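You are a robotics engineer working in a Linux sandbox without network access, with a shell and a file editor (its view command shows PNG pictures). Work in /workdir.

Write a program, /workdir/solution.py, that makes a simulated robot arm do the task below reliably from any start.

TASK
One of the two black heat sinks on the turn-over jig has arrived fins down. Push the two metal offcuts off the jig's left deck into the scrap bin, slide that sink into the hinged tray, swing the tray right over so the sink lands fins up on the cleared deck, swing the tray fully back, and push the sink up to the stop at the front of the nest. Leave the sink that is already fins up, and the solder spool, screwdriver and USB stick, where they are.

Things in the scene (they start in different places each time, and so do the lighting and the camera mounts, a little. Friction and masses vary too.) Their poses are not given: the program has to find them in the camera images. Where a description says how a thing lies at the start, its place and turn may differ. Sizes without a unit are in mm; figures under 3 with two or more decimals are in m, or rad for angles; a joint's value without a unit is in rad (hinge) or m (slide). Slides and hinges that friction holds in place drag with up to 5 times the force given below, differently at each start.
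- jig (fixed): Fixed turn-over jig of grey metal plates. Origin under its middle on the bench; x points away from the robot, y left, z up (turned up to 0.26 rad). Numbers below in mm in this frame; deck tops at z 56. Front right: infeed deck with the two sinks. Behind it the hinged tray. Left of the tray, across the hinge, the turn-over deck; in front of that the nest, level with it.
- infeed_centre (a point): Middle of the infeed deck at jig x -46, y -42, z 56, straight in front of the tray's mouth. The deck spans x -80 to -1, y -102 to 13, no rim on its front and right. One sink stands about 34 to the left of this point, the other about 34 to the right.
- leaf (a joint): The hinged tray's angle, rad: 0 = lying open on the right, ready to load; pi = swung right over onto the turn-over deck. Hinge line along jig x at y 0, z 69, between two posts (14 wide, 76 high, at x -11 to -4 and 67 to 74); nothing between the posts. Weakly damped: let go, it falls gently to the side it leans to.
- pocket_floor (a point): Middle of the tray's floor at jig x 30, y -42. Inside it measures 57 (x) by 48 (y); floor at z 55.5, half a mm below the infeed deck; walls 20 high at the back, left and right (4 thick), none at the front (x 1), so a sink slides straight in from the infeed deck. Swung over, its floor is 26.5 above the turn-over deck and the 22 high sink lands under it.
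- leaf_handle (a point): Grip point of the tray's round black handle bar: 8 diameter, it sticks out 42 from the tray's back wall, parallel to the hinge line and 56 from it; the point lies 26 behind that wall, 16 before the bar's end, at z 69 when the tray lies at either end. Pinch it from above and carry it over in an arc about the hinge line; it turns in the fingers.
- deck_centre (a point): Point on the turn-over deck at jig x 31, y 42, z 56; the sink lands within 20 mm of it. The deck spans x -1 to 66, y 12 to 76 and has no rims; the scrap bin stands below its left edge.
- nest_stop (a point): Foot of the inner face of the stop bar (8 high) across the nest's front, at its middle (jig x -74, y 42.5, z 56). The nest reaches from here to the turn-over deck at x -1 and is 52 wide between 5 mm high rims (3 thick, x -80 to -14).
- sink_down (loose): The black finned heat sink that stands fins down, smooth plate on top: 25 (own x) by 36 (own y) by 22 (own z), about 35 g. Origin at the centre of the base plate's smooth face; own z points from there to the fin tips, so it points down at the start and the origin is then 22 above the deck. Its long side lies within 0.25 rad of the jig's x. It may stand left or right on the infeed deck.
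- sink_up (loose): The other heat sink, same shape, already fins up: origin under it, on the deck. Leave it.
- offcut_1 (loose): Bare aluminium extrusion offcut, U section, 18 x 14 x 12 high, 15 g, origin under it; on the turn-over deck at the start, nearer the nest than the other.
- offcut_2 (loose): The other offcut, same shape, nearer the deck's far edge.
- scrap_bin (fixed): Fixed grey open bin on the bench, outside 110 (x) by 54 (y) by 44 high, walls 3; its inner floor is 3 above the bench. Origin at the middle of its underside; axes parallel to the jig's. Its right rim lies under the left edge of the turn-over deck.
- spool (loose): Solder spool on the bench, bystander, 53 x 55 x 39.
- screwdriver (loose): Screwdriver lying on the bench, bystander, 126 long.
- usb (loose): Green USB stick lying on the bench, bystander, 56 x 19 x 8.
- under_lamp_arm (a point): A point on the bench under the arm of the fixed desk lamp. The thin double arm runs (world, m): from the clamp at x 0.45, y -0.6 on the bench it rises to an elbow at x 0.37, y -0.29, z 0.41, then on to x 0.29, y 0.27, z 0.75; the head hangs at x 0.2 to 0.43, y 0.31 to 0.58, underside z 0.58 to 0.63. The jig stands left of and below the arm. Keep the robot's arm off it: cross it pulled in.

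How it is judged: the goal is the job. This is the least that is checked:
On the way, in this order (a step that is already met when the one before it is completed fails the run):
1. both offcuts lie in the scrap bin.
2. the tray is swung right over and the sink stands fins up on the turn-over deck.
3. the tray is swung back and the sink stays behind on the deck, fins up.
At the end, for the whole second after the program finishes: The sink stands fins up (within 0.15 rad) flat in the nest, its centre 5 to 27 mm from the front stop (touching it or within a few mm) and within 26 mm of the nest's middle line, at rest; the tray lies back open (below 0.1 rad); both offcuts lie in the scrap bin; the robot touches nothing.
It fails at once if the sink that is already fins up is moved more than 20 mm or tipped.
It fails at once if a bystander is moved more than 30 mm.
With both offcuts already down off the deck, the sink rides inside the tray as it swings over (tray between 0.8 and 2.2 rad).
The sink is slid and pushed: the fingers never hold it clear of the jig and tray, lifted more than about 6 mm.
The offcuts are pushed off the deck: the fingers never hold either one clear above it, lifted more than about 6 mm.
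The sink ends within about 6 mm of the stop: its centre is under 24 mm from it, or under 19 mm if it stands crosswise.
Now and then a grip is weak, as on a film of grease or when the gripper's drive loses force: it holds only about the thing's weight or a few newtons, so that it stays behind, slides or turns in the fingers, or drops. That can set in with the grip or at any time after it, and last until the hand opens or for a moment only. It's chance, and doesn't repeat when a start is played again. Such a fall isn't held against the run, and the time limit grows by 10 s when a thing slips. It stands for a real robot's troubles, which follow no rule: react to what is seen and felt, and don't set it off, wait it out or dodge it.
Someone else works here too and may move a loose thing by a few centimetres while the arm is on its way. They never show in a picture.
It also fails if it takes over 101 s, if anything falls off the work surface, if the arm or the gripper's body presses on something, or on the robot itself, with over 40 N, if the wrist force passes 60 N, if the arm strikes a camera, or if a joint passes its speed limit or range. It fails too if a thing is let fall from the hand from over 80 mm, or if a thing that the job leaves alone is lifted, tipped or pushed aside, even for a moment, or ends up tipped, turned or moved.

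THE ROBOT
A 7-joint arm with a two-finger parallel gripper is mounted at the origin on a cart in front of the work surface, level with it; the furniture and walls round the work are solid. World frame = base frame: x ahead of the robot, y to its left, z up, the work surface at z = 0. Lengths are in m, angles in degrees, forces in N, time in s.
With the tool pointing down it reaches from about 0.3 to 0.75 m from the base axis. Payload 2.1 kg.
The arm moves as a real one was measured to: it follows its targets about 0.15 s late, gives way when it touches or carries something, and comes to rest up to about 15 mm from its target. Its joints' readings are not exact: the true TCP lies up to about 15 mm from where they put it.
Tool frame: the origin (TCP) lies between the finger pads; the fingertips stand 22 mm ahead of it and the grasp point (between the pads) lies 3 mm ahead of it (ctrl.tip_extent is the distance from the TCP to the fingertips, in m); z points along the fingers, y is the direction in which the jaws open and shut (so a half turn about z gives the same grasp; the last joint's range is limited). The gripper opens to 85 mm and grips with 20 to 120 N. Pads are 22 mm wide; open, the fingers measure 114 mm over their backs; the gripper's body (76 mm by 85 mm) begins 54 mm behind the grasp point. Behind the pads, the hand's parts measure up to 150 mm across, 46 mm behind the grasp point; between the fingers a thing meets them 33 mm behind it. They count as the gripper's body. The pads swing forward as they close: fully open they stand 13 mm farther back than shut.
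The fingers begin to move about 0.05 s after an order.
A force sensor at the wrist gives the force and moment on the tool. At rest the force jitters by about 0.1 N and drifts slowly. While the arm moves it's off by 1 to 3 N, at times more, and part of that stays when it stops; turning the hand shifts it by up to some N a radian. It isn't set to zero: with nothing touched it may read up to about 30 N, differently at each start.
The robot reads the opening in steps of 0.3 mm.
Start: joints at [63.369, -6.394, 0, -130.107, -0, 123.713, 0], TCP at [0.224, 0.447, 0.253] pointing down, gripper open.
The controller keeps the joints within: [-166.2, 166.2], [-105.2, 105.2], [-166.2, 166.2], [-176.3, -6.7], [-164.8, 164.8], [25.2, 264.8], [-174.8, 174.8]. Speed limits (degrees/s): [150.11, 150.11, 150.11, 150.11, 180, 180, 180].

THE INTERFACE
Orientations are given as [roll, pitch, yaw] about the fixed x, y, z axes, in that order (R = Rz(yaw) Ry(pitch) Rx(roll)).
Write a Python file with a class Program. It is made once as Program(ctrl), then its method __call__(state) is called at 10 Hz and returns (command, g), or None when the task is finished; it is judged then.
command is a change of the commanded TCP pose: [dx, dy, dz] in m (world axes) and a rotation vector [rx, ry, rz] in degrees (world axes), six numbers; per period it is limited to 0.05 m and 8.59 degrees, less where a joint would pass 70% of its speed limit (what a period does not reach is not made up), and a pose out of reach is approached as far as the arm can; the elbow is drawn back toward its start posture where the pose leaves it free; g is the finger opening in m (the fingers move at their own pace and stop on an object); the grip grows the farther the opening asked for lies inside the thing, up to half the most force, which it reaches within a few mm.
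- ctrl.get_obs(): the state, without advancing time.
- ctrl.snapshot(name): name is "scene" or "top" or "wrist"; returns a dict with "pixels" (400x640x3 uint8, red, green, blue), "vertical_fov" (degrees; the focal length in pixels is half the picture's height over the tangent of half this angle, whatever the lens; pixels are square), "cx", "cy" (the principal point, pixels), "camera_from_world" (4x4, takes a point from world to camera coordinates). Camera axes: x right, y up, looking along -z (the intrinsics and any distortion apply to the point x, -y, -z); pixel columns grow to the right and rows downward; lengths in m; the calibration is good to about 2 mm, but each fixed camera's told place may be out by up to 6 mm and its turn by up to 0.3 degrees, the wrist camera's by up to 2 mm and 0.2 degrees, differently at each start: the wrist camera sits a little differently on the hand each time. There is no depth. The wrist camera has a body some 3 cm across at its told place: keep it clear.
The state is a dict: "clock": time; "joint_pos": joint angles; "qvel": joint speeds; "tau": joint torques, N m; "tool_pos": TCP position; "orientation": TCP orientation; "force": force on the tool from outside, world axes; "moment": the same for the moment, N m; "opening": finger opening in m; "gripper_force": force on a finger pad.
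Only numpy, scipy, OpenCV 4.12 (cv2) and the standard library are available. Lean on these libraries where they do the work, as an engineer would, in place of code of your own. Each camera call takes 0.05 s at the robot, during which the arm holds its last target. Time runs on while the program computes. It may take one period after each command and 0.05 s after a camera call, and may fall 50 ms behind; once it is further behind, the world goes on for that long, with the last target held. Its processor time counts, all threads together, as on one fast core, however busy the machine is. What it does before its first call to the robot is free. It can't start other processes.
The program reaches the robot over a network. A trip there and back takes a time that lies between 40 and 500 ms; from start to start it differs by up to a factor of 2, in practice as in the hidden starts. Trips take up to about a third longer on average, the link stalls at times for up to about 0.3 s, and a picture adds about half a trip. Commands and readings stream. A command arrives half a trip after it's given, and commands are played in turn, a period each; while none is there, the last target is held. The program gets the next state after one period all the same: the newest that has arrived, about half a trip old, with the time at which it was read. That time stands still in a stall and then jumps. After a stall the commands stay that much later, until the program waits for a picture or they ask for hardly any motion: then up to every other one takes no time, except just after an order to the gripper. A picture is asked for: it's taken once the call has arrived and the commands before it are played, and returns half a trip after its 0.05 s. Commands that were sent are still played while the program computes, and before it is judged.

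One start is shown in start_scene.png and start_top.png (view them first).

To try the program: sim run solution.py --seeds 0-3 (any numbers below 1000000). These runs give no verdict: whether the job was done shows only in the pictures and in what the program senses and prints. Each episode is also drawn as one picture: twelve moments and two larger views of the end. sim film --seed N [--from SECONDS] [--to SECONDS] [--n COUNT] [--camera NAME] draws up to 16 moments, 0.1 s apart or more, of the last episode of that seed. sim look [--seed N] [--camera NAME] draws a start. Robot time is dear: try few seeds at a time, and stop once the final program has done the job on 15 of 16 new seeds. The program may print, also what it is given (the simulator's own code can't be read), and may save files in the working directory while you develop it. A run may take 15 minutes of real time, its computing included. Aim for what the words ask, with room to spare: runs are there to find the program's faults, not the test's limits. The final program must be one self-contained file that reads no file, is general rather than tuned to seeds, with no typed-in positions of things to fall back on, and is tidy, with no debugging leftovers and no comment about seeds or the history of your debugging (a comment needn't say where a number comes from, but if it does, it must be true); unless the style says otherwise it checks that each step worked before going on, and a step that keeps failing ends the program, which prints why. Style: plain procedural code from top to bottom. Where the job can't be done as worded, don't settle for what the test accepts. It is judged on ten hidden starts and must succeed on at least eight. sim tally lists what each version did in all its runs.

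View /workdir/start_scene.png

View /workdir/start_top.png

```bash
cd /workdir; ls -la; sim --help; sim run --help; sim film --help; sim look --help; nproc; python3 -c "import cv2,scipy,numpy;print(cv2.__version__,scipy.__version__,numpy.__version__)"
```

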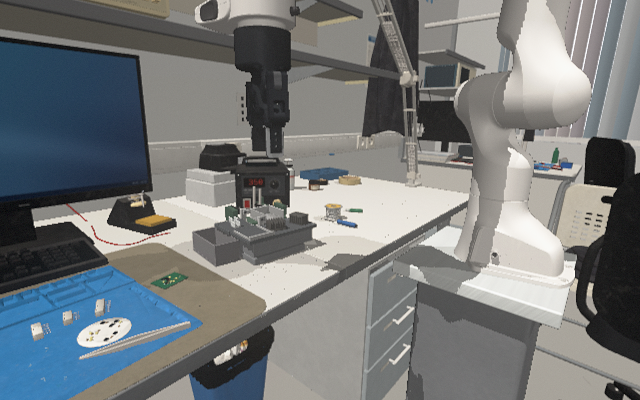

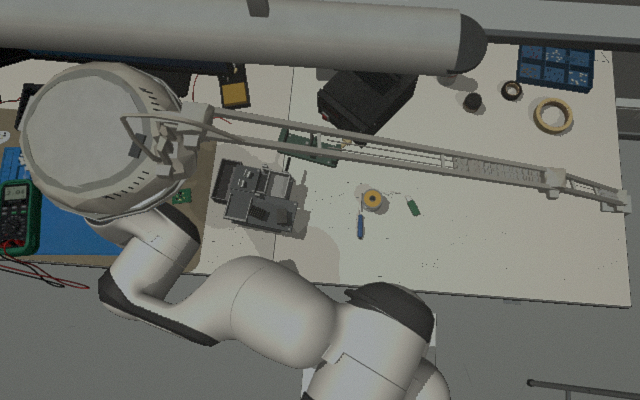

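```text
total 808
drwxr-xr-x  3 agent agent   4096 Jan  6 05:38 .
drwxr-xr-x 23 root  root    4096 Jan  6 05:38 ..
drwxr-xr-x  2 agent agent   4096 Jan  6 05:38 pics
-rw-r--r--  1 agent agent 395520 Jan  1  1970 start_scene.png
-rw-r--r--  1 agent agent 414563 Jan  1  1970 start_top.png
usage: sim [-h] {run,look,film,tally} ...

positional arguments:
  {run,look,film,tally}

options:
  -h, --help            show this help message and exit
usage: sim run [-h] [--seeds SEEDS] [--film] program

positional arguments:
  program

options:
  -h, --help     show this help message and exit
  --seeds SEEDS
  --film
usage: sim film [-h] [--seed SEED] [--from START] [--to STOP] [--n N]
                [--camera CAMERA]

options:
  -h, --help       show this help message and exit
  --seed SEED
  --from START
  --to STOP
  --n N
  --camera CAMERA
usage: sim look [-h] [--seed SEED] [--camera CAMERA]

options:
  -h, --help       show this help message and exit
  --seed SEED
  --camera CAMERA
4
4.12.0 1.16.1 2.3.5
```

```bash
cd /workdir; mkdir -p d; cat > p0.py <<'E'
import numpy as np, pickle, cv2
np.set_printoptions(precision=4,suppress=True)
class Program:
    def __init__(s,ctrl):
        s.c=ctrl
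        print(ctrl.get_obs(), ctrl.tip_extent, [a for a in dir(ctrl) if not a.startswith('_')])
        for n in ('scene','top','wrist'):
            p=ctrl.snapshot(n)
            print(n,{k:v for k,v in p.items() if k!='pixels'}); print(np.linalg.inv(p['camera_from_world']))
            print(ctrl.get_obs()['clock'])
    def __call__(s,st):
        return None
E
sim run p0.py --seeds 0; for s in 1 2 3 4 5 6; do sim look --seed $s --camera top; done; sim look --seed 0 --camera wrist; ls pics
```

```text
seed 0: ran (2.05 s)
  peaks (forces smoothed over 0.04 s; joint_speed as a share of its limit): {'wrist_N': 0.06, 'joint_speed': 0.0}
  printed:
    {'clock': 0.0, 'joint_pos': array([  63.369 ,   -6.0975,    0.0003, -130.0702,   -0.    ,  123.7215,
              0.0003]), 'qvel': array([-0.055 , -0.0127, -0.0499,  0.0067,  0.0259,  0.0662,  0.0281]), 'tau': array([ -0.0489, -28.035 ,  -0.0936,  23.5169,   0.6598,   2.5549,
            -0.0436]), 'tool_pos': array([0.2241, 0.4469, 0.251 ]), 'orientation': array([180.    ,   0.2512,  63.369 ]), 'force': array([ 2.5691,  4.8361, -8.0939]), 'moment': array([ 0.1088, -0.1527, -0.0586]), 'gripper_force': 0.0, 'opening': 0.085428} 0.022 ['PlanningError', 'get_obs', 'snapshot', 'tip_extent']
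    scene {'vertical_fov': 61.702559070266034, 'cx': 319.35260544185525, 'cy': 199.0168634729546, 'camera_from_world': array([[-0.7764, -0.6297, -0.0261,  0.3669],
           [ 0.1237, -0.1928,  0.9734, -0.0958],
           [-0.618 ,  0.7525,  0.2275, -0.7438],
           [ 0.    ,  0.    ,  0.    ,  1.    ]])}
    [[-0.7764  0.1237 -0.618  -0.163 ]
     [-0.6297 -0.1928  0.7525  0.7723]
     [-0.0261  0.9734  0.2275  0.2721]
     [ 0.      0.      0.      1.    ]]
    0.1833
    top {'vertical_fov': 41.07112845081419, 'cx': 330.5285321292864, 'cy': 197.53707679675355, 'camera_from_world': array([[ 0.131 , -0.9914,  0.0013,  0.0835],
           [ 0.9534,  0.1264,  0.2741, -0.4348],
           [-0.2719, -0.0346,  0.9617, -1.2692],
           [ 0.    ,  0.    ,  0.    ,  1.    ]])}
    [[ 0.131   0.9534 -0.2719  0.0585]
     [-0.9914  0.1264 -0.0346  0.0938]
     [ 0.0013  0.2741  0.9617  1.3397]
     [ 0.      0.      0.      1.    ]]
    0.4333
    wrist {'vertical_fov': 59.163184702940434, 'cx': 320.7983596363465, 'cy': 205.3593003046675, 'camera_from_world': array([[-0.8936,  0.4488,  0.0009,  0.0075],
           [-0.428 , -0.8516, -0.3025,  0.5145],
           [-0.135 , -0.2707,  0.9531, -0.2278],
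           [ 0.    ,  0.    ,  0.    ,  1.    ]])}
    [[-0.8936 -0.428  -0.135   0.1962]
     [ 0.4488 -0.8516 -0.2707  0.3731]
     [ 0.0009 -0.3025  0.9531  0.3728]
     [ 0.      0.      0.      1.    ]]
    0.6917
1 run
picture: /workdir/pics/look_1.png
picture: /workdir/pics/look_2.png
picture: /workdir/pics/look_3.png
picture: /workdir/pics/look_4.png
picture: /workdir/pics/look_5.png
picture: /workdir/pics/look_6.png
picture: /workdir/pics/look_7.png
look_1.png
look_2.png
look_3.png
look_4.png
look_5.png
look_6.png
look_7.png
```

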